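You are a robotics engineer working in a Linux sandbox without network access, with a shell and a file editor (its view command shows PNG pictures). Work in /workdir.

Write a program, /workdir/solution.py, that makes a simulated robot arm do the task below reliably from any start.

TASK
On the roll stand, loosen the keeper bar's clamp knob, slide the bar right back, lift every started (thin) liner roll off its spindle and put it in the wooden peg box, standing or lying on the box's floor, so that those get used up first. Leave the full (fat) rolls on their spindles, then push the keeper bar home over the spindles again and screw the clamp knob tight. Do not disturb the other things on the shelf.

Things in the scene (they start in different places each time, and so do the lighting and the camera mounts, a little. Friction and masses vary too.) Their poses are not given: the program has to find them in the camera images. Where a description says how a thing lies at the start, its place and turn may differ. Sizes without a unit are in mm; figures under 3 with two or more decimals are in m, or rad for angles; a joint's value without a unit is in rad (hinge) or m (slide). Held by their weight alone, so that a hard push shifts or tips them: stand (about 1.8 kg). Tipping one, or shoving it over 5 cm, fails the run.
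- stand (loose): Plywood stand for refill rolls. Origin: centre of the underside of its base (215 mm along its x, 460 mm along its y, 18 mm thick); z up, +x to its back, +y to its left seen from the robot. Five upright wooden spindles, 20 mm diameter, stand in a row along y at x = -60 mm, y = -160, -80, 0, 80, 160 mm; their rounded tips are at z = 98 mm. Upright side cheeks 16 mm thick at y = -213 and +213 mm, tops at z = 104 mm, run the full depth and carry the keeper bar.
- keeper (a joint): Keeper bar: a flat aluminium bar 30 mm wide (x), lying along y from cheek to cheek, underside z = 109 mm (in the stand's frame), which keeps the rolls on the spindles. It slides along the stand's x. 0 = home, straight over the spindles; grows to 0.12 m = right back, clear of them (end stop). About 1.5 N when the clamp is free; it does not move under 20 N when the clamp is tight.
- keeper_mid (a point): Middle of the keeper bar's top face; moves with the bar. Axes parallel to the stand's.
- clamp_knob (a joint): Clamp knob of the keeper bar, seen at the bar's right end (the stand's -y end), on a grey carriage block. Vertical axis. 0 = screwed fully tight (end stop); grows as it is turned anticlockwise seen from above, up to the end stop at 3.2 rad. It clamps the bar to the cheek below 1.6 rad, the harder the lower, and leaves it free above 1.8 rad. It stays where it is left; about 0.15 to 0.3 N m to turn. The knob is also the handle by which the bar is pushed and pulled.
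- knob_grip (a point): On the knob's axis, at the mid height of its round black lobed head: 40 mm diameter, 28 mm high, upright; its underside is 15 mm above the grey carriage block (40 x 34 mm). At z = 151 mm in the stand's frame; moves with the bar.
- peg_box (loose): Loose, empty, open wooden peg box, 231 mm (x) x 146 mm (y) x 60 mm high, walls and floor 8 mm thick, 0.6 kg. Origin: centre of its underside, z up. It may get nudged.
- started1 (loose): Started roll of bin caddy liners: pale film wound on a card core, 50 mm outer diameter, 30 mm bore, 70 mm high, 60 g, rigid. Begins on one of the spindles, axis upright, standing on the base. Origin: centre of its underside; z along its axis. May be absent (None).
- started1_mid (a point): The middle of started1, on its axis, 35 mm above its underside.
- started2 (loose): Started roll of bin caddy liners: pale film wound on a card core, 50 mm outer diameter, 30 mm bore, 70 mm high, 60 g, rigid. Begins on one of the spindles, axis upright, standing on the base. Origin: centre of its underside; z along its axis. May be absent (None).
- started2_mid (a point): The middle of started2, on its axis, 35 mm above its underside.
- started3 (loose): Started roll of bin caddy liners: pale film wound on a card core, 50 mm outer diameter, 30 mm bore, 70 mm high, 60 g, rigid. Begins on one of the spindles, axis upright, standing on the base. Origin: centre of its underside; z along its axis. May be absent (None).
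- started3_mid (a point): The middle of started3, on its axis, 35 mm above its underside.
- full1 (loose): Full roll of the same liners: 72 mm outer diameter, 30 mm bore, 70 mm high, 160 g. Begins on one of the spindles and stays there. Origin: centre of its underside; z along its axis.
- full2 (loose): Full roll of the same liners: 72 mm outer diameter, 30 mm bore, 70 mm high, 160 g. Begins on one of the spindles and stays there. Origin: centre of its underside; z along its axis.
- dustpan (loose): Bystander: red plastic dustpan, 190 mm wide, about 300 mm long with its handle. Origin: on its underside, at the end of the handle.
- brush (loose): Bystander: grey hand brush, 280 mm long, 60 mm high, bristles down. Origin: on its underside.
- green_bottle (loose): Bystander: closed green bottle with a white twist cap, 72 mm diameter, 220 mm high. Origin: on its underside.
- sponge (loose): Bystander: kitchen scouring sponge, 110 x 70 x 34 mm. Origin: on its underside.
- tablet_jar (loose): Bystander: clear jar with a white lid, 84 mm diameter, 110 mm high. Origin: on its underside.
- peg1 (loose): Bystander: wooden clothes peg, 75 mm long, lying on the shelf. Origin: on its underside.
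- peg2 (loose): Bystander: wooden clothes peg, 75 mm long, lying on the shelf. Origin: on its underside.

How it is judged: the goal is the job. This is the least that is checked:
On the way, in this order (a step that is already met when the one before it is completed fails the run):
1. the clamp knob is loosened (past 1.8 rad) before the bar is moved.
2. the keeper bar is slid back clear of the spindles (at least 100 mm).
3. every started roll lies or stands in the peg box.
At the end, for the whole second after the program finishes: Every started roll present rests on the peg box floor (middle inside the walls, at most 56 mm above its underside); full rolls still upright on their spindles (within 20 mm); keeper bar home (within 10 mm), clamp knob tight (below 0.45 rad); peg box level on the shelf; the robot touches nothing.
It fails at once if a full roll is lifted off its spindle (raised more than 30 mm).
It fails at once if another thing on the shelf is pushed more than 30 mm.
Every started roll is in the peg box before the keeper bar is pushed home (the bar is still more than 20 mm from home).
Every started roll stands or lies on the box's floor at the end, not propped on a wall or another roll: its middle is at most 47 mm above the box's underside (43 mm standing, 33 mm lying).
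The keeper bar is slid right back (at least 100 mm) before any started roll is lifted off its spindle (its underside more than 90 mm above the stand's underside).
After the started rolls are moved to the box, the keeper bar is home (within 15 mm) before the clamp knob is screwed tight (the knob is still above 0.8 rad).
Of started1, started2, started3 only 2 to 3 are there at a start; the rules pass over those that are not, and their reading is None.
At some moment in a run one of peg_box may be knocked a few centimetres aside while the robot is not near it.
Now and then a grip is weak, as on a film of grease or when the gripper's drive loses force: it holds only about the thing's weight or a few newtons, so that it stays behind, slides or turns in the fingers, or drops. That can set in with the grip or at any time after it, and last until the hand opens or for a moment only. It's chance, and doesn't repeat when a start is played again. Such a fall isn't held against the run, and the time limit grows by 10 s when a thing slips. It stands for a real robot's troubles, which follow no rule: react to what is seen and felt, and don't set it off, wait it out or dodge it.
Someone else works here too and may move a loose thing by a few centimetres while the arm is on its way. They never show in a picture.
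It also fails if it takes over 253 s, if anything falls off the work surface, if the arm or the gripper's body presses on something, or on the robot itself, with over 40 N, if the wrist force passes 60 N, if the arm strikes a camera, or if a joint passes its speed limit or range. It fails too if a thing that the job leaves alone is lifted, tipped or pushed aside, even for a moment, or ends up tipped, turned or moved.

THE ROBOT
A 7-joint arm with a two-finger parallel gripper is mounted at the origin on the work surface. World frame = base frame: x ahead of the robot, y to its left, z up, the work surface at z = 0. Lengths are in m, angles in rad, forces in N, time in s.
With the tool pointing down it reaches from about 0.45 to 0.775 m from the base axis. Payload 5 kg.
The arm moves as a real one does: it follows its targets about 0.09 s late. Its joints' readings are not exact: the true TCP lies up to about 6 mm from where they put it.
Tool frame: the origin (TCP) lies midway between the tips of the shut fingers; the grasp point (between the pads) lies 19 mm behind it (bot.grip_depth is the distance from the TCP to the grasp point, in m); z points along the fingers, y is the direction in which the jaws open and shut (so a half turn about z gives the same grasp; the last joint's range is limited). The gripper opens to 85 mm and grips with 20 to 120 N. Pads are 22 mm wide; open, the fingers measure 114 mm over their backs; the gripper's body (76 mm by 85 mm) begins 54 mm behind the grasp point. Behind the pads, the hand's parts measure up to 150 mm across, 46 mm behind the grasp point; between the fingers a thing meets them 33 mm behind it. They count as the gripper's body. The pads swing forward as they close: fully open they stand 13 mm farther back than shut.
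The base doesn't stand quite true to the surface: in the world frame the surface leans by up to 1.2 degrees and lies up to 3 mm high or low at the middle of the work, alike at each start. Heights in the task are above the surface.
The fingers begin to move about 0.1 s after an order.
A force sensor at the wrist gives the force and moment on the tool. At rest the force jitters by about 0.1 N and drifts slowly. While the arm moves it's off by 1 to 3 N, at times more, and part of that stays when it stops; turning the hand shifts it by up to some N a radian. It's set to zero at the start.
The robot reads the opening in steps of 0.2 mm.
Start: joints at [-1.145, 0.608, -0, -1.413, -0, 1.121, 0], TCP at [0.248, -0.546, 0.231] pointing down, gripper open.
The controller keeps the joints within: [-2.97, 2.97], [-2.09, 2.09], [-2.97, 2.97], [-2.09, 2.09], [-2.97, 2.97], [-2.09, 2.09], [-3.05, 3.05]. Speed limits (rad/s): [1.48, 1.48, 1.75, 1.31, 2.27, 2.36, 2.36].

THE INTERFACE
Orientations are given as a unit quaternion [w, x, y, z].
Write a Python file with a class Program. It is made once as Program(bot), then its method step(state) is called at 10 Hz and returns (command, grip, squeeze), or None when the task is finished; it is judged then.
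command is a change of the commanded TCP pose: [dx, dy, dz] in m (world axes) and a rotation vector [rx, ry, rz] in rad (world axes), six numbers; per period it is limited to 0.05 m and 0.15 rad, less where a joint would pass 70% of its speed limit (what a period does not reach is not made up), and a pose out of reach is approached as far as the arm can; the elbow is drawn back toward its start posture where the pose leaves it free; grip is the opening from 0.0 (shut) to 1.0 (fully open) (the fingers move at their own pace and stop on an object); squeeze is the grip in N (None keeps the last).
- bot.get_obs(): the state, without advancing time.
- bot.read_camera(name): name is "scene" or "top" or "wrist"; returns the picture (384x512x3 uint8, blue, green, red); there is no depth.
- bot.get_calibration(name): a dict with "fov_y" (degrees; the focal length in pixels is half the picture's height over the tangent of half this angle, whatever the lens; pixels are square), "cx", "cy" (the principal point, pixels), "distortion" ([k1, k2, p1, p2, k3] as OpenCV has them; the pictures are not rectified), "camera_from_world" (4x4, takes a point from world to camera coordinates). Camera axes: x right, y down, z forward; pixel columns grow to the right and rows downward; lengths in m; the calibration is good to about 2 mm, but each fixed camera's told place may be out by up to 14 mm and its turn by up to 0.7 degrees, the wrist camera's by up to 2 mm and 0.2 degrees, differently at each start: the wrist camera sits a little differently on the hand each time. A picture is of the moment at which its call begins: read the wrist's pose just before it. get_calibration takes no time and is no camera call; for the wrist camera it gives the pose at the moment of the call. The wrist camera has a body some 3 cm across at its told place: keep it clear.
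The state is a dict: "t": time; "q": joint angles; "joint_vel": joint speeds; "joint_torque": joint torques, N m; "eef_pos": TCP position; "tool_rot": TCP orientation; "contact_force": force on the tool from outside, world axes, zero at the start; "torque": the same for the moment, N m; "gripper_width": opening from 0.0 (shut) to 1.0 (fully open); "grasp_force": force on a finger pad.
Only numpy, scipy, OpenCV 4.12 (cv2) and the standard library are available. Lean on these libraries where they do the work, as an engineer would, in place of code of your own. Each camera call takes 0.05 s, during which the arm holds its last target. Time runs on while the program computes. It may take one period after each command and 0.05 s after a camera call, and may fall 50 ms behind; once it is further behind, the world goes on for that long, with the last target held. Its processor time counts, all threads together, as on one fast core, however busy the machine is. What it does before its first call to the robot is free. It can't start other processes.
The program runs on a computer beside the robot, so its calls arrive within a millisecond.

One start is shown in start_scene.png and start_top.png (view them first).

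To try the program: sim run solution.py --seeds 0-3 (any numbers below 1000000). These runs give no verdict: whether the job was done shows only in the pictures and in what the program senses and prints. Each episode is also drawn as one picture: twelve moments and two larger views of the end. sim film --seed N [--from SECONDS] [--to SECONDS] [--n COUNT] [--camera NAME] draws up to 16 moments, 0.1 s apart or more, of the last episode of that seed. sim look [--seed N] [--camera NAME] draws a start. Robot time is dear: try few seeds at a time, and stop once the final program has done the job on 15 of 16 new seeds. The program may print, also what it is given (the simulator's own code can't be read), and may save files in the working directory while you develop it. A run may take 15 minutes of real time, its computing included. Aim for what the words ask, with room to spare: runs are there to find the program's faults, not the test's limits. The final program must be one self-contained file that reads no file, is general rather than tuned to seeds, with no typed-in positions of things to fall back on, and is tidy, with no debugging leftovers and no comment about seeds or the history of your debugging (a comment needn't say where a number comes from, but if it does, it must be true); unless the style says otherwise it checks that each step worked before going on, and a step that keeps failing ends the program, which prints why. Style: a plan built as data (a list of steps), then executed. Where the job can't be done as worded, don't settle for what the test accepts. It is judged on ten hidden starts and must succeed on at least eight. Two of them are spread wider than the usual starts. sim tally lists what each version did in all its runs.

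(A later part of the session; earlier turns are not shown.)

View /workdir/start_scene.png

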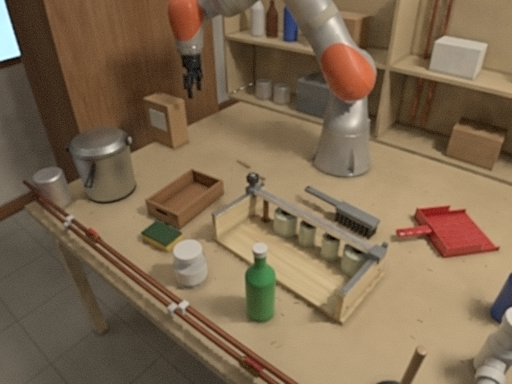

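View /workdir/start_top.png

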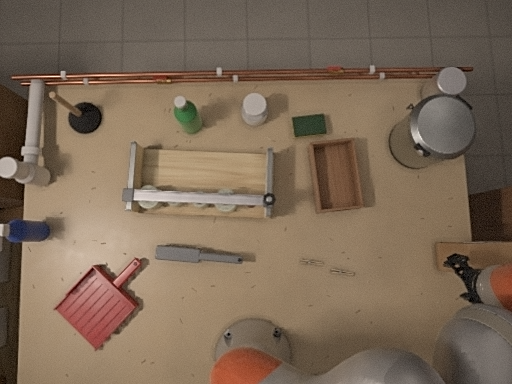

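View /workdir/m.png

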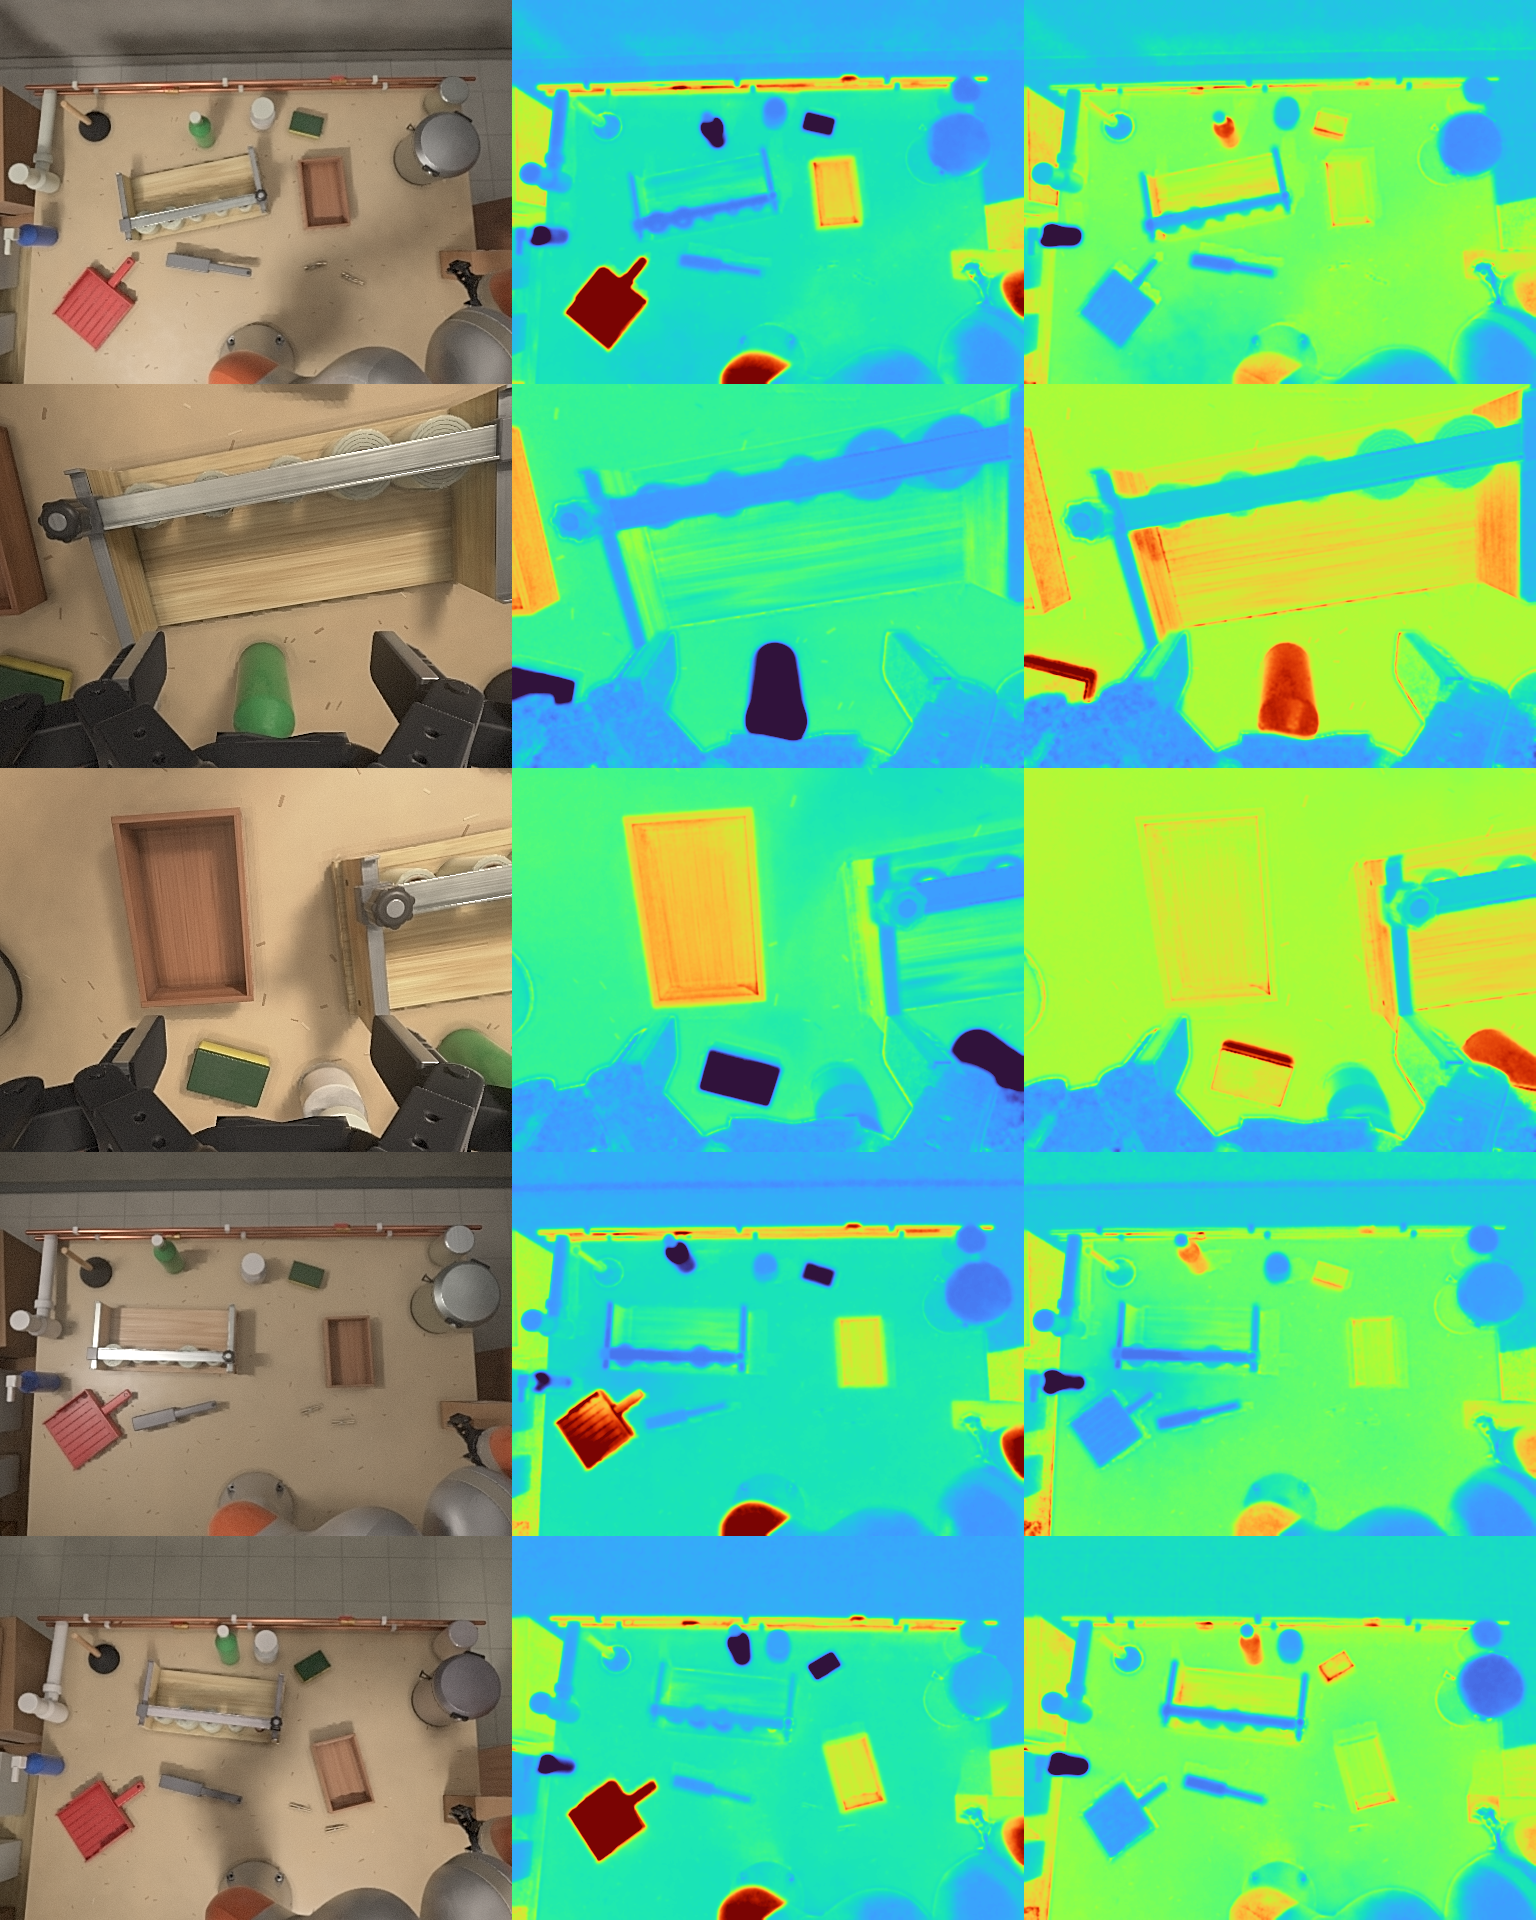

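```bash
cd /workdir; cat > geo.py <<'E'
import cv2,numpy as np,pickle,glob
from scipy.optimize import least_squares
r=pickle.load(open(glob.glob('d/probe*')[0],'rb'))
def proj(c,P):
    f=192/np.tan(np.radians(c['fov_y'])/2);T=c['camera_from_world']
    p=P@T[:3,:3].T+T[:3,3]; u=p[...,:2]/p[...,2:]; u=u*(1+c['distortion'][0]*(u**2).sum(-1,keepdims=True))
    return u*f+[c['cx'],c['cy']]
obs={4:(1361-768,209),5:(340,784-576),6:(852-768,782-576),7:(446,1277-1152),8:(1368-768,1226-1152)}
s=least_squares(lambda P:np.concatenate([proj(r[i][2],P)-((np.array(u)+.5)/1.5-.5) for i,u in obs.items()]),[.55,-.1,.16])
print(s.x,s.fun)
K=s.x; yaw=np.radians(10.5)
Rz=np.array([[np.cos(yaw),-np.sin(yaw),0],[np.sin(yaw),np.cos(yaw),0],[0,0,1]])
O=K-Rz@[-.06,-.213,.166]
out=[]
for i in (4,5,6,7):
    X,Y=np.meshgrid(np.arange(.13,-.13,-.0004),np.arange(.26,-.26,-.0004),indexing='ij')
    P=np.stack([X,Y,X*0+.11],-1)@Rz.T+O
    u=proj(r[i][2],P).astype(np.float32)
    im=cv2.remap(r[i][3],u[...,0],u[...,1],cv2.INTER_CUBIC)
    for x in(-.1075,-.075,-.045,.1075): cv2.line(im,(0,int((.13-x)/.0004)),(1300,int((.13-x)/.0004)),(0,0,255),1)
    for y in(-.221,-.205,.205,.221): cv2.line(im,(int((.26-y)/.0004),0),(int((.26-y)/.0004),650),(0,0,255),1)
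    out.append(im)
cv2.imwrite('m.png',np.vstack([np.hstack([out[0][:,650:],out[1][:,650:]]),out[2],out[3]]))
E
python3 geo.py
```

View /workdir/m.png

```text
[ 0.51960561 -0.0299441   0.16743955] [ 0.92064488 -0.77891374  0.45525664  0.02980918  1.03998913  0.84306813
 -0.34121003 -3.38986375 -0.14371966 -1.11998363]
```

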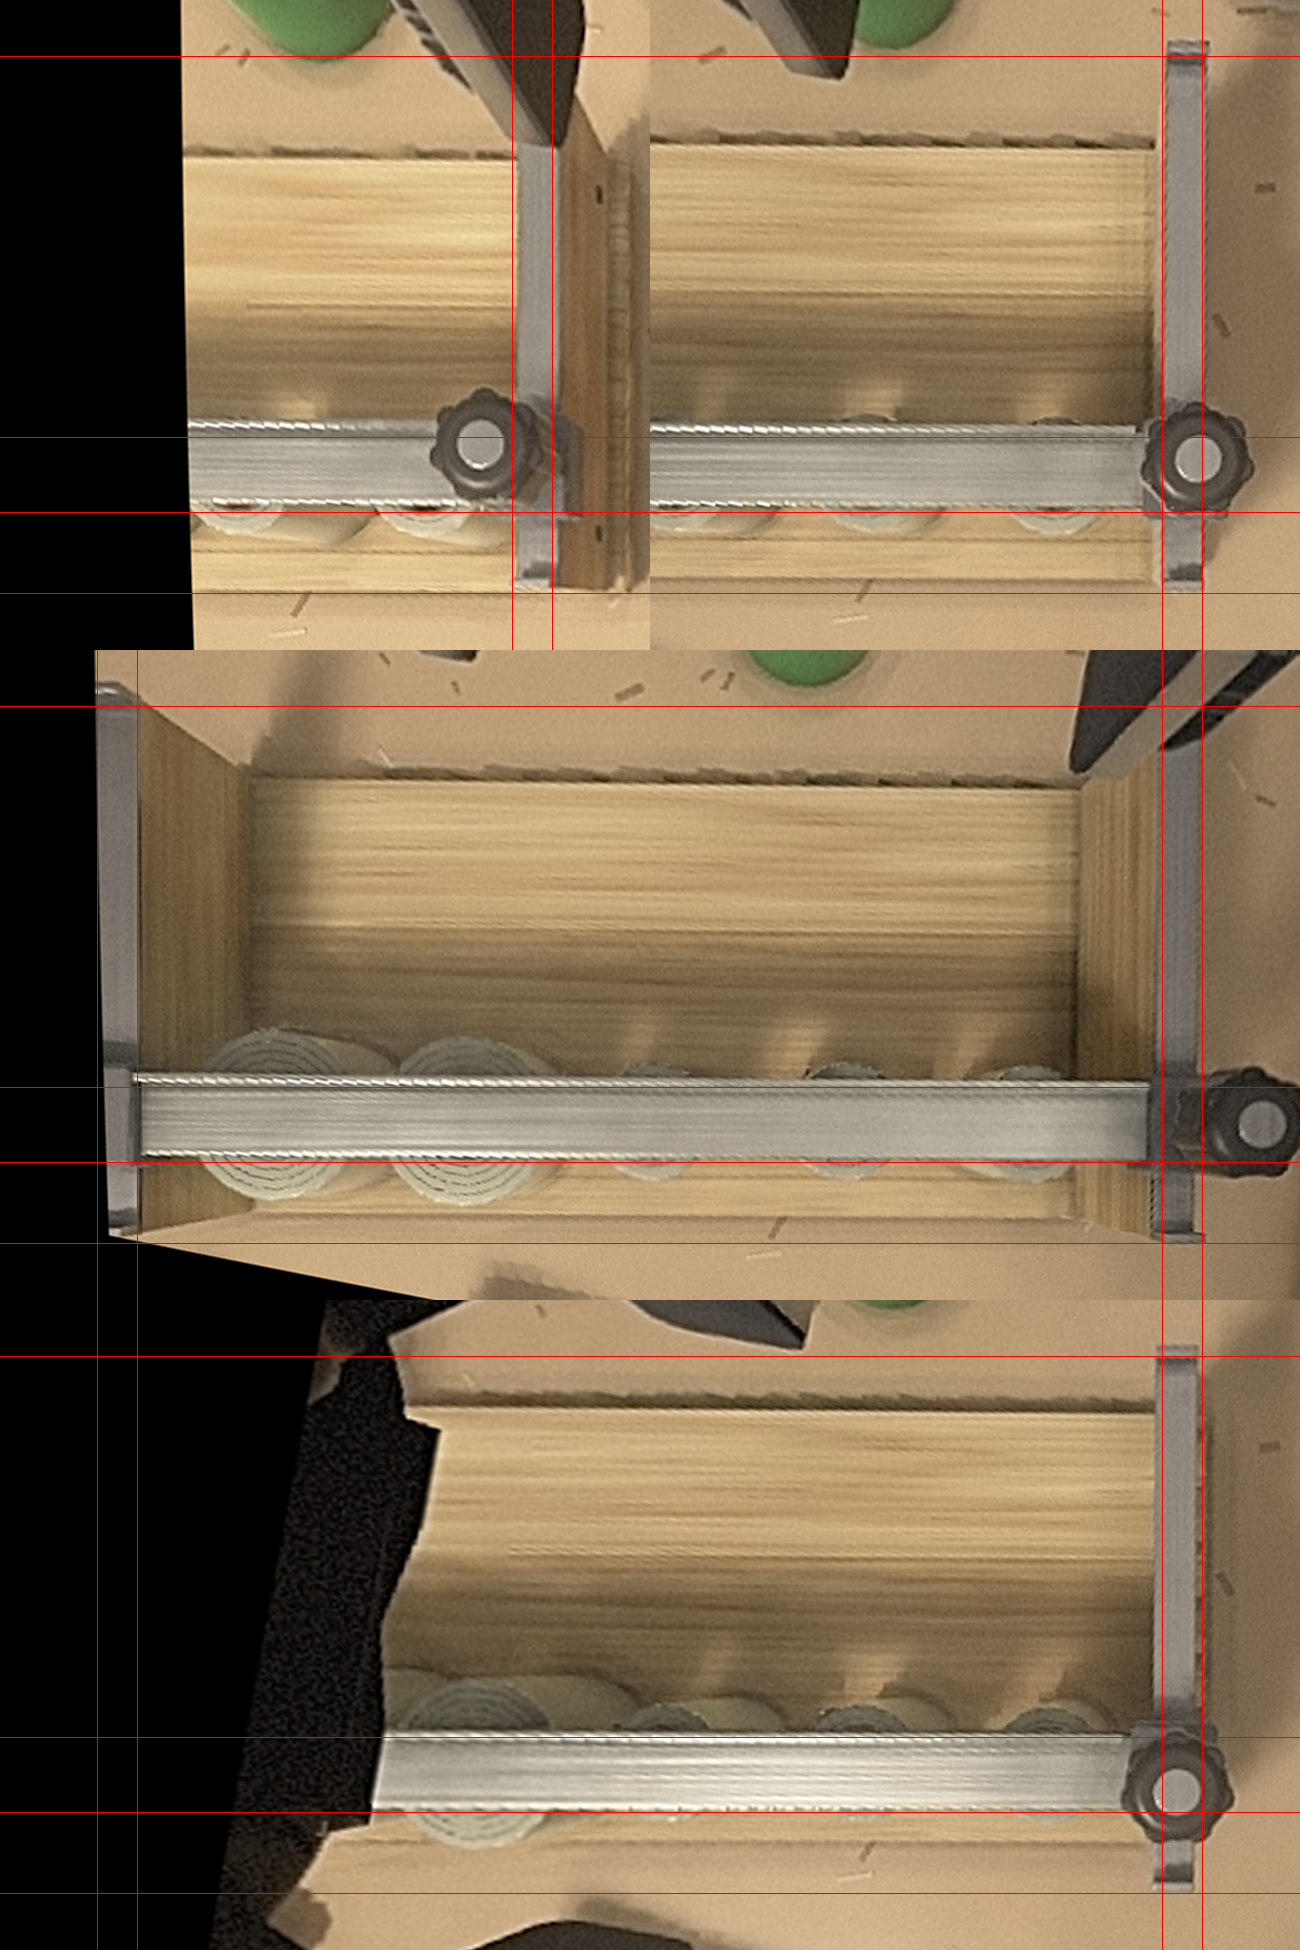

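```bash
cd /workdir; cat > p1.py <<'E'
"""Move the started liner rolls from the roll stand into the peg box.

The fixed top camera gives rough places; the wrist camera measures each thing
again just before the hand goes to it. The job is a list of steps (see
Program.make_plan), each with an action and a check.
"""
from collections import namedtuple

import cv2
import numpy as np
from scipy.optimize import least_squares
from scipy.spatial.transform import Rotation

cv2.setNumThreads(1)

# Sizes of things (m), each in its own frame.
BASE_HALF = np.array([0.1075, 0.230])
BASE_TOP = 0.018
SPINDLE_X, SPINDLE_YS = -0.060, (-0.160, -0.080, 0.0, 0.080, 0.160)
CHEEK_Y, CHEEK_HALF, RAIL_TOP = 0.213, 0.008, 0.108
BAR_HALF, BAR_TOP, BAR_TRAVEL = 0.015, 0.114, 0.120
KNOB_RADIUS, KNOB_MID, KNOB_TOP, CAP_RADIUS = 0.020, 0.151, 0.166, 0.008
BOX_HALF = np.array([0.1155, 0.073])
BOX_HEIGHT, BOX_WALL = 0.060, 0.008
THIN_RADIUS, FAT_RADIUS, ROLL_HEIGHT = 0.025, 0.036, 0.070

UP = np.array([0.0, 0.0, 1.0])


# --------------------------------------------------------------------------
# Geometry. A pose is an array [x, y, z, roll, pitch, yaw].
# --------------------------------------------------------------------------

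def rotation(pose):
    return Rotation.from_euler("xyz", pose[3:6])


def to_world(pose, points):
    return rotation(pose).apply(points) + pose[:3]


def to_local(pose, points):
    return rotation(pose).inv().apply(points - pose[:3])


def heading(yaw):
    return np.array([np.cos(yaw), np.sin(yaw), 0.0])


def corners(low, high):
    return np.array(np.meshgrid(*zip(low, high))).reshape(3, -1).T


# --------------------------------------------------------------------------
# Vision
# --------------------------------------------------------------------------

# Weights on log (blue, green, red). The colour ratios hardly change in shadow.
BRIGHT = (0.1, 0.1, 0.1)
RED = (0.0, -1.0, 1.0)
GREY = (0.7, 0.0, -0.7)

# Points on a contour, their outward normals, and the channel that is higher inside.
Edge = namedtuple("Edge", "points normals channel")


class View:
    """One picture with its calibration, and a mask of what the hand hides."""

    def __init__(self, picture, calibration, hidden=()):
        self.picture = picture
        self.log = np.log(cv2.GaussianBlur(picture.astype(np.float32), (0, 0), 0.8) + 8.0)
        self.focal = picture.shape[0] / 2 / np.tan(np.radians(calibration["fov_y"]) / 2)
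        self.centre = np.array([calibration["cx"], calibration["cy"]])
        self.distortion = np.asarray(calibration["distortion"], float)
        self.extrinsic = np.asarray(calibration["camera_from_world"])
        self.position = np.linalg.inv(self.extrinsic)[:3, 3]
        self.clear = np.ones(picture.shape[:2], np.uint8)
        for solid in hidden:
            cv2.fillConvexPoly(self.clear, self.outline(solid), 0)

    def project(self, points):
        local = points @ self.extrinsic[:3, :3].T + self.extrinsic[:3, 3]
        ideal = local[..., :2] / np.maximum(local[..., 2:], 1e-3)
        r2 = np.minimum((ideal ** 2).sum(-1, keepdims=True), 1.5)
        k1, k2, p1, p2, k3 = self.distortion
        skew = np.array([p2, p1])
        bent = ideal * (1 + r2 * (k1 + r2 * (k2 + r2 * k3)) + 2 * (ideal @ skew)[..., None]) + r2 * skew
        return bent * self.focal + self.centre

    def outline(self, points):
        return cv2.convexHull(np.round(self.project(points)).astype(np.int32))

    def channel(self, weights):
        """The weighted log colour, NaN where the hand is in the way."""
        return np.where(self.clear, self.log @ np.float32(weights), np.float32(np.nan))

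    def sample(self, weights, pixels):
        return cv2.remap(self.channel(weights), pixels.astype(np.float32), None,
                         cv2.INTER_LINEAR, borderValue=np.nan)


def line_edge(start, end, normal, channel, spacing=0.006):
    count = max(3, int(np.linalg.norm(np.subtract(end, start)) / spacing))
    return Edge(np.linspace(start, end, count), np.tile(np.array(normal, float), (count, 1)), channel)


def circle_edge(centre, radius, channel, count=36):
    normals = np.array([heading(a) for a in np.linspace(0, 2 * np.pi, count, endpoint=False)])
    return Edge(np.asarray(centre) + radius * normals, normals, channel)


def search(view, edges, guess, span, turn, cell):
    """Best pose within +-span (x, y) and +-turn (yaw) of guess, and its score (0..1).

    Correlates the edges' normals with the gradient of the picture, redrawn as
    seen from straight above at each edge's height.
    """
    half = int(max(np.linalg.norm(e.points[:, :2], axis=1).max() for e in edges) / cell) + 2
    shifts = np.ceil(np.broadcast_to(span, 2) / cell).astype(int)
    xs, ys = (guess[i] + cell * np.arange(-half - shifts[i], half + shifts[i] + 1) for i in (0, 1))
    grid = np.stack(np.meshgrid(xs, ys, [guess[2]], indexing="ij"), -1)[:, :, 0]
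    layers = {}
    for edge in edges:
        layers.setdefault((edge.channel, round(edge.points[0, 2], 2)), []).append(edge)
    gradients = {}
    for channel, height in layers:
        plan = cv2.GaussianBlur(view.sample(channel, view.project(grid + height * UP)), (5, 5), 1.2)
        slope = np.nan_to_num(np.stack(np.gradient(plan), -1))
        gradients[channel, height] = slope / (np.linalg.norm(slope, axis=-1, keepdims=True) + 0.015)
    best, best_score = None, -np.inf
    for yaw in guess[5] + np.linspace(-turn, turn, 1 + 2 * int(np.ceil(turn * half / 2))):
        spin = Rotation.from_euler("z", yaw)
        score = 0.0
        for key, members in layers.items():
            template = np.zeros((2 * half + 1, 2 * half + 1, 2), np.float32)
            for edge in members:
                cells = np.round(spin.apply(edge.points)[:, :2] / cell).astype(int) + half
                np.add.at(template, tuple(cells.T), -spin.apply(edge.normals)[:, :2])
            score = score + cv2.matchTemplate(gradients[key], template, cv2.TM_CCORR)
        if score.max() > best_score:
            best_score, best = score.max(), np.array(guess, float)
            best[:2] += cell * (np.array(np.unravel_index(score.argmax(), score.shape)) - shifts)
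            best[5] = yaw
    return best, best_score / sum(len(e.points) for e in edges)


def match_edge(view, edge, pose, reach):
    """Look along each normal, +-reach pixels, for the strongest step down.

    Returns the model points that found one, the pixels found, the normals in
    the picture, and how many points were in sight.
    """
    points, normals = to_world(pose, edge.points), rotation(pose).apply(edge.normals)
    pixels = view.project(points)
    along = view.project(points + 1e-3 * np.cross(UP, normals)) - pixels
    across = along[:, ::-1] * (-1, 1) / np.linalg.norm(along, axis=1, keepdims=True)
    offsets = np.arange(-reach - 1, reach + 1.01, 0.25)
    profiles = view.sample(edge.channel, pixels[:, None] + offsets[:, None] * across[:, None])
    drops = profiles[:, :-8] - profiles[:, 8:]
    in_sight = np.isfinite(drops).all(axis=1)
    drops = np.nan_to_num(drops)
    found = in_sight & (drops.max(axis=1) > 0.025)
    hits = pixels + offsets[4:-4][drops.argmax(axis=1), None] * across
    return edge.points[found], hits[found], across[found], in_sight.sum()


def refine(views, model, guess, sigma, reaches=(6, 3, 2)):
    """Fit a pose to the edges in the views; model(eye) gives the edges seen from eye.

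    sigma says how far each pose entry may be from guess. Returns the pose and
    the share of the edge points in sight that it explains.
    """
    pose, sigma = np.array(guess, float), np.asarray(sigma)
    for reach in reaches:
        matches, in_sight = [], 0
        for view in views:
            parts = [match_edge(view, e, pose, reach) for e in model(to_local(pose, view.position))]
            points, hits, across, counts = zip(*parts)
            matches.append((view, np.vstack(points), np.vstack(hits), np.vstack(across)))
            in_sight += sum(counts)

        def misses(trial):
            return np.concatenate([((view.project(to_world(trial, points)) - hits) * across).sum(axis=1)
                                   for view, points, hits, across in matches if len(points)] + [[]])

        def residuals(scaled):
            miss = misses(guess + scaled * sigma)
            return np.r_[np.sign(miss) * np.sqrt(np.log1p(miss ** 2)) / 2, scaled]

        pose = guess + sigma * least_squares(residuals, (pose - guess) / sigma, max_nfev=12, xtol=1e-3).x
    return pose, (np.abs(misses(pose)) < 1.5).sum() / max(in_sight, 20)


def stand_edges(slide):
    """The bar, the two rails and the knob, with the bar slide metres from home."""
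    bar_x, edges = SPINDLE_X + slide, []
    for side in (-1, 1):
        x = bar_x + side * BAR_HALF
        edges.append(line_edge((x, -0.18, BAR_TOP), (x, 0.18, BAR_TOP), (side, 0, 0), GREY))
        for cheek in (-CHEEK_Y, CHEEK_Y):
            y = cheek + side * CHEEK_HALF
            rail = line_edge((-0.1, y, RAIL_TOP), (0.1, y, RAIL_TOP), (0, side, 0), GREY)
            free = np.abs(rail.points[:, 0] - bar_x) > 0.028
            edges.append(Edge(rail.points[free], rail.normals[free], GREY))
    return edges + [circle_edge((bar_x, -CHEEK_Y, KNOB_TOP), CAP_RADIUS, BRIGHT, 24)]


def box_edges(eye):
    """The box's silhouette: a wall's foot where its outside shows from eye, else its rim."""
    edges = []
    for axis in (0, 1):
        for side in (-1, 1):
            normal = side * np.eye(3)[axis]
            height = 0.0 if eye @ normal > BOX_HALF[axis] else BOX_HEIGHT
            middle = normal * BOX_HALF[axis] + height * UP
            run = np.eye(3)[1 - axis] * (BOX_HALF[1 - axis] - 0.006)
            edges.append(line_edge(middle - run, middle + run, normal, RED))
    return edges
E
cat > t1.py <<'E'
from p1 import *
import pickle,glob,time
np.set_printoptions(precision=4,suppress=True,linewidth=150)
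r=pickle.load(open(glob.glob('d/probe*')[0],'rb'))
def draw(v,pose,edges,im):
    for e in edges:
        for p in v.project(to_world(pose,e.points)): cv2.circle(im,tuple(np.int32(np.clip((p+.5)*2-.5,-1e4,1e4)*8)),10,(0,0,255),-1,cv2.LINE_AA,3)
for i in range(2,15):
    v=View(r[0][3] if i==2 else cv2.imread(f'pics/look_{i}.png'),r[0][2]); t=time.process_time()
    s,ss=search(v,stand_edges(0),np.array([.58,0,0,0,0,0]),(.2,.4),.7,.004)
    b,bs=search(v,box_edges(UP),np.array([.5,0,0,0,0,0]),(.25,.55),np.pi/2,.004)
    print(i,s,round(ss,2),b,round(bs,2),round(time.process_time()-t,2))
    if i==2: S,B=s,b
out=[]
def mk(x):
    v=View(x[3],x[2]); v.clear[243:]=0; return v
for ids in ([4],[5],[6],[7],[5,6],[4,5,6]):
    vs=[mk(r[i]) for i in ids];t=time.process_time()
    s,ss=search(vs[0],stand_edges(0),S,.06,.2,.003)
    s2,q=refine(vs,lambda e:stand_edges(0),s,[.01,.01,.006,.015,.015,.05]); print(ids,s,ss,s2,q,to_world(s2,[-.06,-.213,.166]),time.process_time()-t)
    if len(ids)>2:
      for v in vs:
        im=cv2.resize(v.picture,None,fx=2,fy=2,interpolation=cv2.INTER_CUBIC); draw(v,s2,stand_edges(0),im); out.append(im)
for ids in ([3],[4],[5],[8],[3,4]):
    vs=[mk(r[i]) for i in ids];t=time.process_time()
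    s,ss=search(vs[0],box_edges(to_local(B,vs[0].position)),B,.06,.4,.003)
    s2,q=refine(vs,box_edges,s,[.01,.01,.006,.01,.01,.05]); print(ids,s,ss,s2,q,time.process_time()-t)
v=vs[0];im=cv2.resize(v.picture,None,fx=2,fy=2,interpolation=cv2.INTER_CUBIC); draw(v,s2,box_edges(to_local(s2,v.position)),im); out.append(im)
cv2.imwrite('m.png',np.vstack([np.hstack(out[:2]),np.hstack(out[2:])]))
E
python3 t1.py
```

View /workdir/m.png

```text
2 [0.532  0.212  0.     0.     0.     0.1591] 0.68 [ 0.532  -0.216   0.      0.      0.      0.0561] 0.69 0.76
3 [ 0.588   0.156   0.      0.      0.     -0.1273] 0.67 [ 0.436  -0.216   0.      0.      0.      0.0561] 0.64 0.76
4 [0.64 0.22 0.   0.   0.   0.  ] 0.69 [ 0.424  -0.292   0.      0.      0.     -0.2244] 0.63 0.89
5 [ 0.628   0.144   0.      0.      0.     -0.1591] 0.67 [ 0.388  -0.26    0.      0.      0.      0.2244] 0.67 1.14
6 [ 0.624   0.204   0.      0.      0.     -0.0636] 0.62 [ 0.584  -0.292   0.      0.      0.     -0.0561] 0.67 1.13
7 [ 0.544   0.132   0.      0.      0.     -0.0318] 0.66 [ 0.524 -0.288  0.     0.     0.     0.   ] 0.63 1.15
8 [ 0.636   0.216   0.      0.      0.     -0.0955] 0.68 [ 0.408  -0.36    0.      0.      0.     -0.3366] 0.65 1.13
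9 [0.604  0.156  0.     0.     0.     0.0955] 0.63 [ 0.584  -0.196   0.      0.      0.     -0.1683] 0.66 1.02
10 [0.608  0.068  0.     0.     0.     0.1273] 0.66 [ 0.528 -0.404  0.     0.     0.     0.   ] 0.63 0.78
11 [ 0.612   0.128   0.      0.      0.     -0.1273] 0.66 [ 0.492  -0.38    0.      0.      0.      0.1683] 0.63 0.76
12 [ 0.612   0.072   0.      0.      0.     -0.1273] 0.66 [ 0.456  -0.32    0.      0.      0.     -0.2805] 0.74 0.8
13 [ 0.584   0.096   0.      0.      0.     -0.0955] 0.67 [ 0.476  -0.324   0.      0.      0.      0.1122] 0.74 1.12
14 [ 0.56    0.296   0.      0.      0.     -0.0636] 0.68 [ 0.508 -0.296  0.     0.     0.     0.   ] 0.61 1.12
[4] [0.547  0.188  0.     0.     0.     0.1591] 0.28126118 [ 0.5462  0.1885  0.004  -0.0009 -0.0079  0.1662] 0.7956989247311828 [ 0.5209 -0.0316  0.1697] 0.25343798199999945
[5] [0.547  0.188  0.     0.     0.     0.1591] 0.42089996 [ 0.545   0.1913  0.0078  0.0062 -0.0131  0.171 ] 0.7841726618705036 [ 0.5202 -0.0302  0.1717] 0.2570525099999994
[6] [0.541  0.191  0.     0.     0.     0.1813] 0.6010383 [ 0.5434  0.1923  0.0012  0.0101 -0.0083  0.1758] 0.8676470588235294 [ 0.5205 -0.0298  0.1645] 0.2747344399999996
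[7] [0.541  0.194  0.     0.     0.     0.1813] 0.37806666 [ 0.5429  0.1951  0.0032  0.0086 -0.0068  0.1734] 1.0 [ 0.5198 -0.0266  0.1669] 0.24000990500000086
[5, 6] [0.547  0.188  0.     0.     0.     0.1591] 0.42089996 [ 0.5442  0.1922  0.0012  0.0183 -0.0116  0.176 ] 0.791907514450867 [ 0.5211 -0.0313  0.1625] 0.28538261100000106
[4, 5, 6] [0.547  0.188  0.     0.     0.     0.1591] 0.28126118 [ 0.544   0.192   0.0016  0.0141 -0.0084  0.176 ] 0.7636363636363637 [ 0.5213 -0.0308  0.164 ] 0.3333629059999996
[3] [ 0.541  -0.237   0.      0.      0.      0.0561] 0.5598708 [ 0.5436 -0.2363  0.0028  0.0005 -0.0021  0.0691] 1.0 0.14945211599999908
[4] [ 0.541  -0.237   0.      0.      0.      0.0561] 0.7215927 [ 0.5433 -0.2364  0.0009 -0.0057 -0.0065  0.0672] 1.0 0.10055358800000036
[5] [ 0.538  -0.234   0.      0.      0.      0.0561] 0.53045523 [ 0.542  -0.2351  0.0004  0.0022 -0.0006  0.0643] 1.0 0.15403303499999943
[8] [ 0.541  -0.234   0.      0.      0.      0.0561] 0.35953394 [ 0.5419 -0.2338  0.0013 -0.      0.      0.0578] 0.9846153846153847 0.1499718689999998
[3, 4] [ 0.541  -0.237   0.      0.      0.      0.0561] 0.5598708 [ 0.5434 -0.2362  0.0015 -0.0034 -0.0051  0.0686] 1.0 0.19633141099999918
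```

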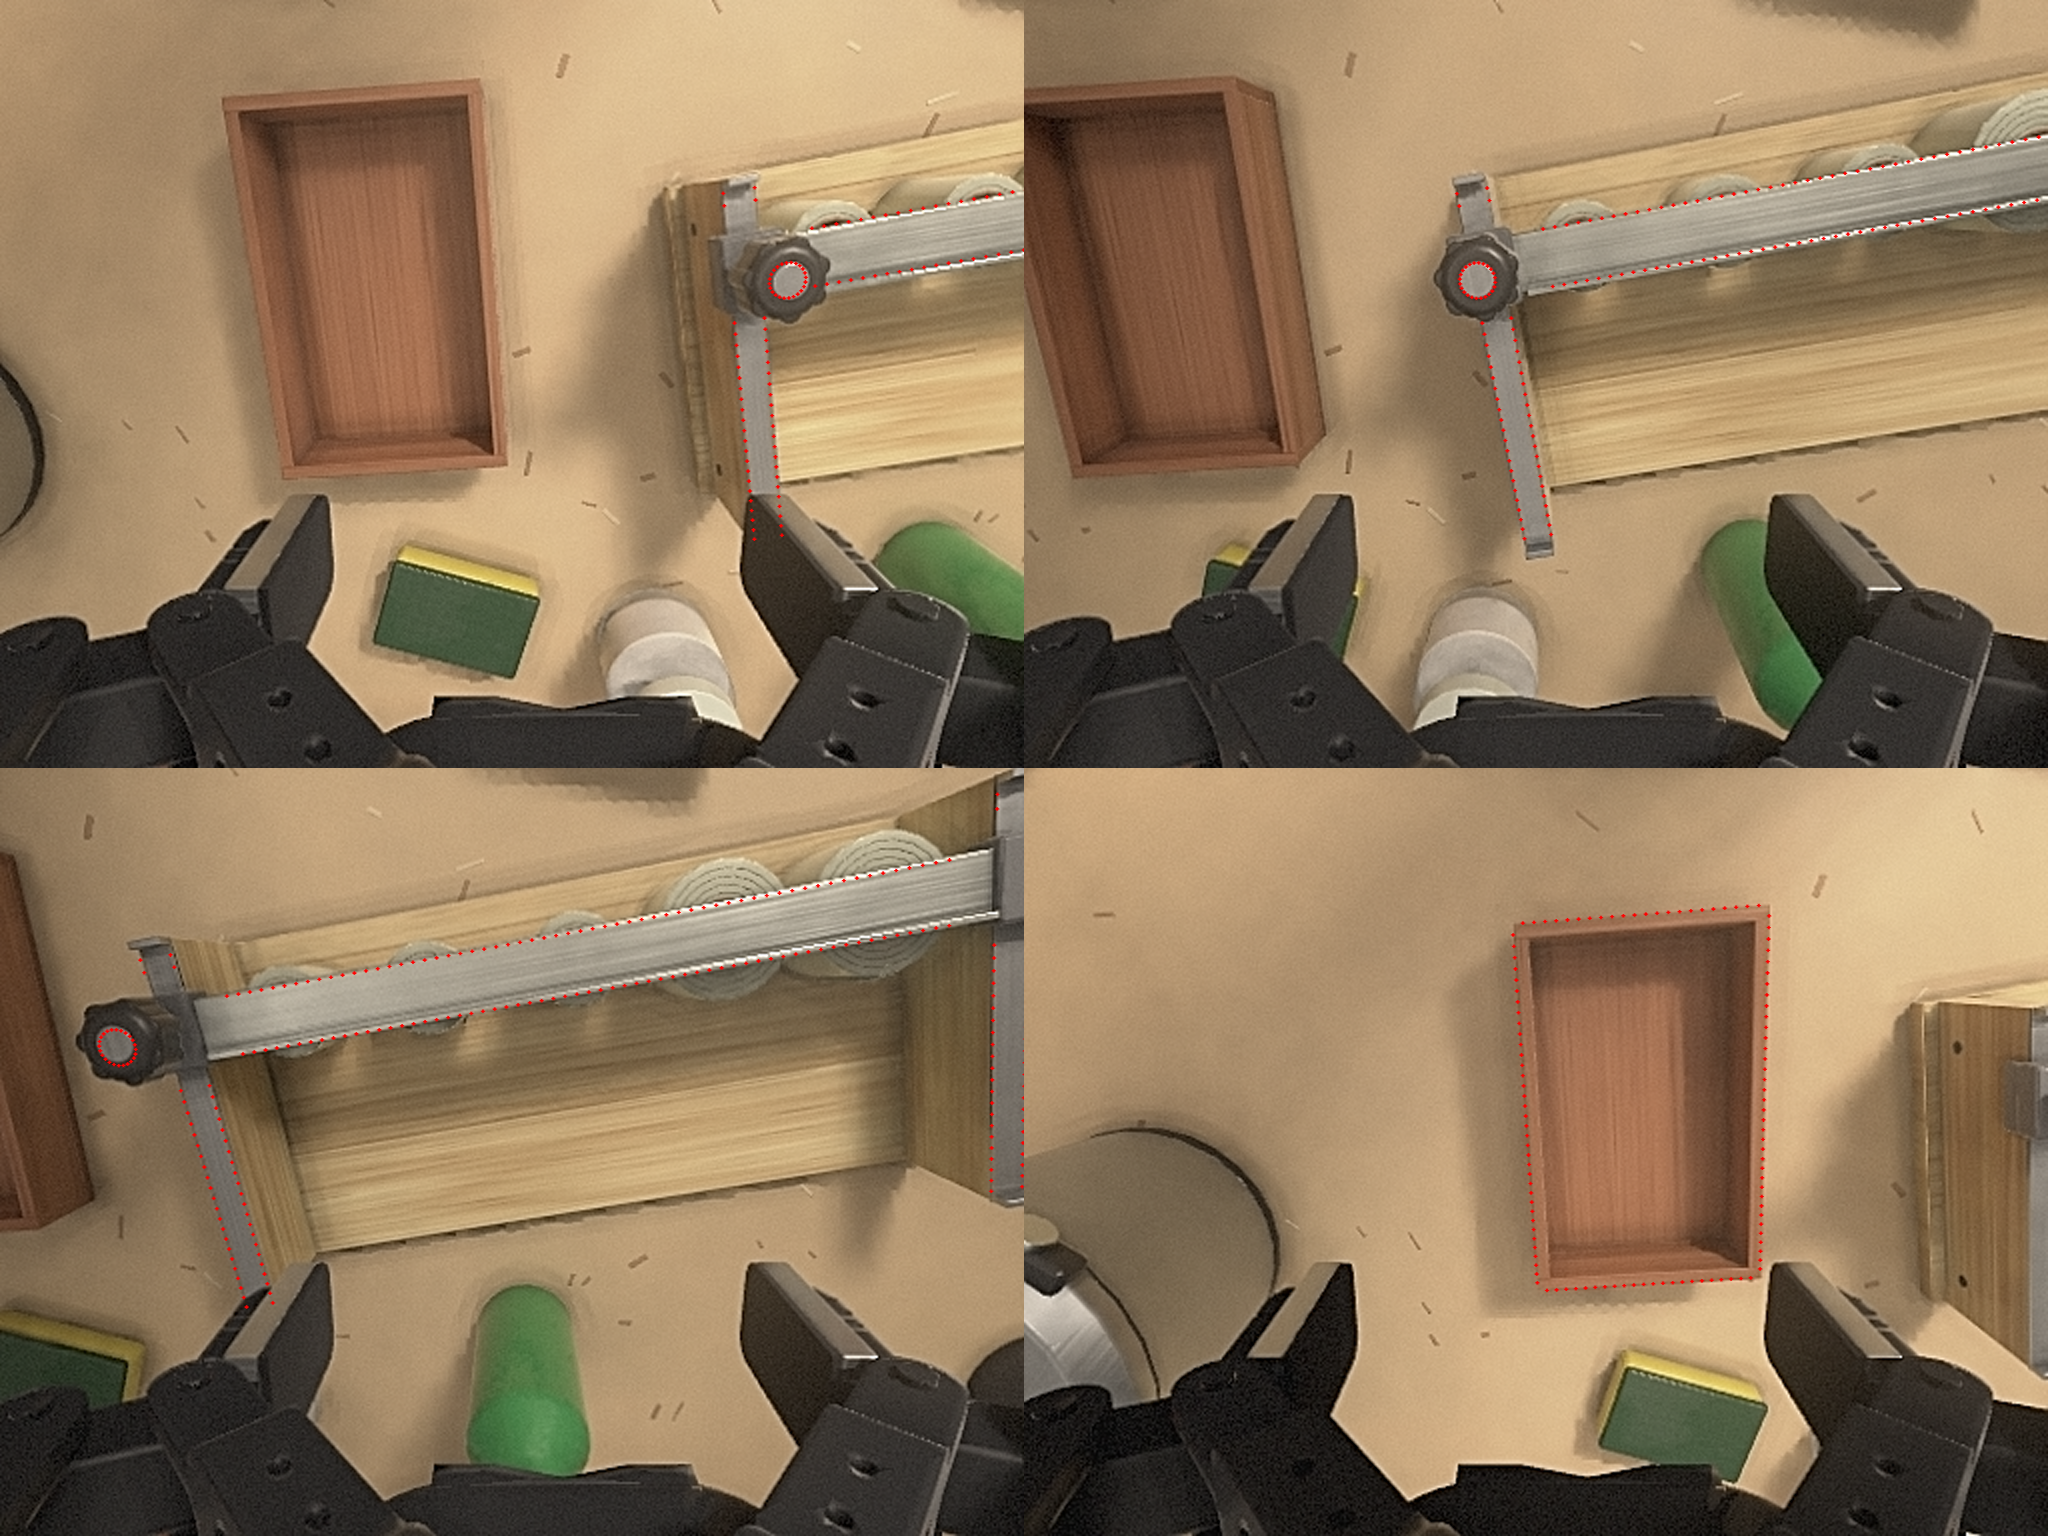

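```bash
cd /workdir; cat > exp1.py <<'E'

import pickle,time
np.set_printoptions(precision=4,suppress=True,linewidth=150)
DOWN=Rotation.from_euler('x',np.pi)
class Program:
    def __init__(s,bot):
        s.bot=bot; s.g=s.run(); s.rec=[]; s.log=[]; s.grip=1.;s.sq=40;s.tag=''
    def step(s,st):
        s.st=st; s.log.append((s.tag,st))
        return next(s.g,None)
    def snap(s,n='wrist'):
        o=s.bot.get_obs(); c=s.bot.get_calibration(n); im=s.bot.read_camera(n)
        s.rec.append((n,o,c,im,s.tag)); v=View(im,c)
        if n=='wrist': v.clear[243:]=0
        return v
    def cmd(s,dp=np.zeros(3),dy=0):
        s.p=s.p+dp; s.y+=dy
        return np.r_[dp,0,0,dy],s.grip,s.sq
    def wait(s,n):
        for i in range(n): yield s.cmd()
    def move(s,p,y=None,v=.022):
        y=s.y if y is None else y
        dp=np.array(p)-s.p; dy=y-s.y
        n=int(max(np.linalg.norm(dp)/v,abs(dy)/.12)*1.5)+3
        u=np.linspace(0,1,n+1); u=u*u*(3-2*u)
        for d in np.diff(u): yield s.cmd(dp*d,dy*d)
        yield from s.wait(2)
        e=s.st['eef_pos']-s.p
        if np.linalg.norm(e)>.001: print('miss',s.tag,e)
    def turn(s,sign,lim):
        F0=s.st['contact_force'].copy();T0=s.st['torque'][2]; y0=s.y
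        while abs(s.y-y0)<lim:
            F=s.st['contact_force']-F0
            if abs(s.st['torque'][2]-T0)>.6: break
            yield s.cmd(np.clip((F-np.clip(F,-1.5,1.5))*.00005,-.0005,.0005),sign*.05)
        print('turned',s.y-y0)
        yield from s.wait(4)
    def slide(s,d,lim):
        F0=s.st['contact_force'].copy();p0=s.p.copy()
        while (s.p-p0)@d<lim:
            F=s.st['contact_force']-F0
            if -F@d>5: break
            F=F-d*(F@d)
            yield s.cmd(np.clip((F-np.clip(F,-1.5,1.5))*.00005,-.0005,.0005)+d*(.003 if (s.p-p0)@d<.108 else .0007))
        print('slid',(s.p-p0)@d)
        yield from s.wait(4)
    def run(s):
        s.p=np.array(s.st['eef_pos']); s.y=-1.145
        v=s.snap('top'); s.snap('scene')
        S,_=search(v,stand_edges(0),np.array([.58,0,0,0,0,0]),(.2,.4),.7,.004)
        B,_=search(v,box_edges(UP),np.array([.5,0,0,0,0,0]),(.25,.55),np.pi/2,.004)
        yield from s.move(s.p+[0.05,0.05,.07])
        yield from s.move(to_world(B,[-.04,0,.3]),B[5])
        v=s.snap(); B,_=search(v,box_edges(UP),B,.06,.3,.003); B,q=refine([v],box_edges,B,[.01,.01,.006,.01,.01,.05]);print(B,q)
        vs=[]
        for y in (-.18,0,.18):
            yield from s.move(to_world(S,[-.066,y,.28]),S[5]); vs.append(s.snap())
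        S,_=search(vs[1],stand_edges(0),S,.06,.2,.003)
        S,q=refine(vs,lambda e:stand_edges(0),S,[.01,.01,.006,.015,.015,.05]);print(S,q)
        K=to_world(S,[-.06,-.213,.166]);print(K)
        ks=[]
        s.tag='dry'
        for y in (1.6,0,-1.55):
            yield from s.move(K+[0,0,.05],S[5]+y); v=s.snap()
            k,q=refine([v],lambda e:[circle_edge((0,0,0),CAP_RADIUS,BRIGHT)],np.r_[K,0,0,0],[.01,.01,1e-5,1e-5,1e-5,1e-5],(10,4,2));print(k,q);ks.append(k[:3])
        K=(ks[0]+ks[2])/2
        yield from s.move(K+[0,0,-.015-.0187+.002],v=.01)
        s.snap()
        s.tag='close';s.grip=0;s.sq=60; yield from s.wait(12); s.snap()
        s.tag='loosen'; yield from s.turn(1,3.5); s.snap()
        yield from s.move(s.p,s.y-.1)
        s.tag='slide'; d=rotation(S).apply([1,0,0]); yield from s.slide(d,.128)
        yield from s.move(s.p-d*.001)
        s.tag='open'; s.grip=1; yield from s.wait(8); P=s.p.copy();Y=s.y
        yield from s.move(s.p+[0,0,.08]);s.snap()
        s.tag='look'
        for y in SPINDLE_YS:
            yield from s.move(to_world(S,[-.06,y-.066,.21]),S[5]+np.pi/2); s.snap()
        yield from s.move(to_world(S,[-.09,0,.3]),S[5]); s.snap()
        yield from s.move(P+[0,0,.08],Y);s.snap()
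        yield from s.move(P,v=.01)
        s.tag='close';s.grip=0;s.sq=60; yield from s.wait(12)
        s.tag='home'; yield from s.slide(-d,.128)
        yield from s.move(s.p+d*.001)
        s.tag='tight'; yield from s.turn(-1,3.5)
        s.tag='open'; s.grip=1; yield from s.wait(8)
        yield from s.move(s.p+[0,0,.08]);s.snap()
        pickle.dump((s.rec,s.log,S,B),open('d/e1_%d.pkl'%time.time(),'wb'))
E
cat p1.py exp1.py > dev.py; sim run dev.py --seeds 2; python3 -c "import matplotlib"
```

```text
seed 2: ran (55.28 s, 0.63 s of it while the program computed)
  peaks (forces smoothed over 0.04 s; joint_speed as a share of its limit): {'wrist_N': 17.88, 'joint_speed': 0.53}; upsets: ['peg_box knocked at 42.6 s']
  printed:
    [ 0.4475 -0.2417 -0.001   0.0019 -0.0057  0.1019] 0.853448275862069
    [ 0.5851  0.135   0.0001  0.0151 -0.0079 -0.0961] 0.6814159292035398
    [ 0.5034 -0.0737  0.1624]
    [ 0.5083 -0.077   0.1624 -0.     -0.     -0.    ] 1.0
    [ 0.5042 -0.0724  0.1624 -0.      0.     -0.    ] 1.0
    [ 0.5026 -0.0729  0.1624  0.      0.      0.    ] 0.4166666666666667
    turned 3.2500000000000018
    miss loosen [ 0.0012 -0.0002  0.0006]
    slid 0.0029999999999999706
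    slid 0.006000156465360875
    turned -3.200000000000002
seed 2 drawn, picture: /workdir/pics/film_2_2.png
1 run
Traceback (most recent call last):
  File "<string>", line 1, in <module>
    import matplotlib
ModuleNotFoundError: No module named 'matplotlib'
```

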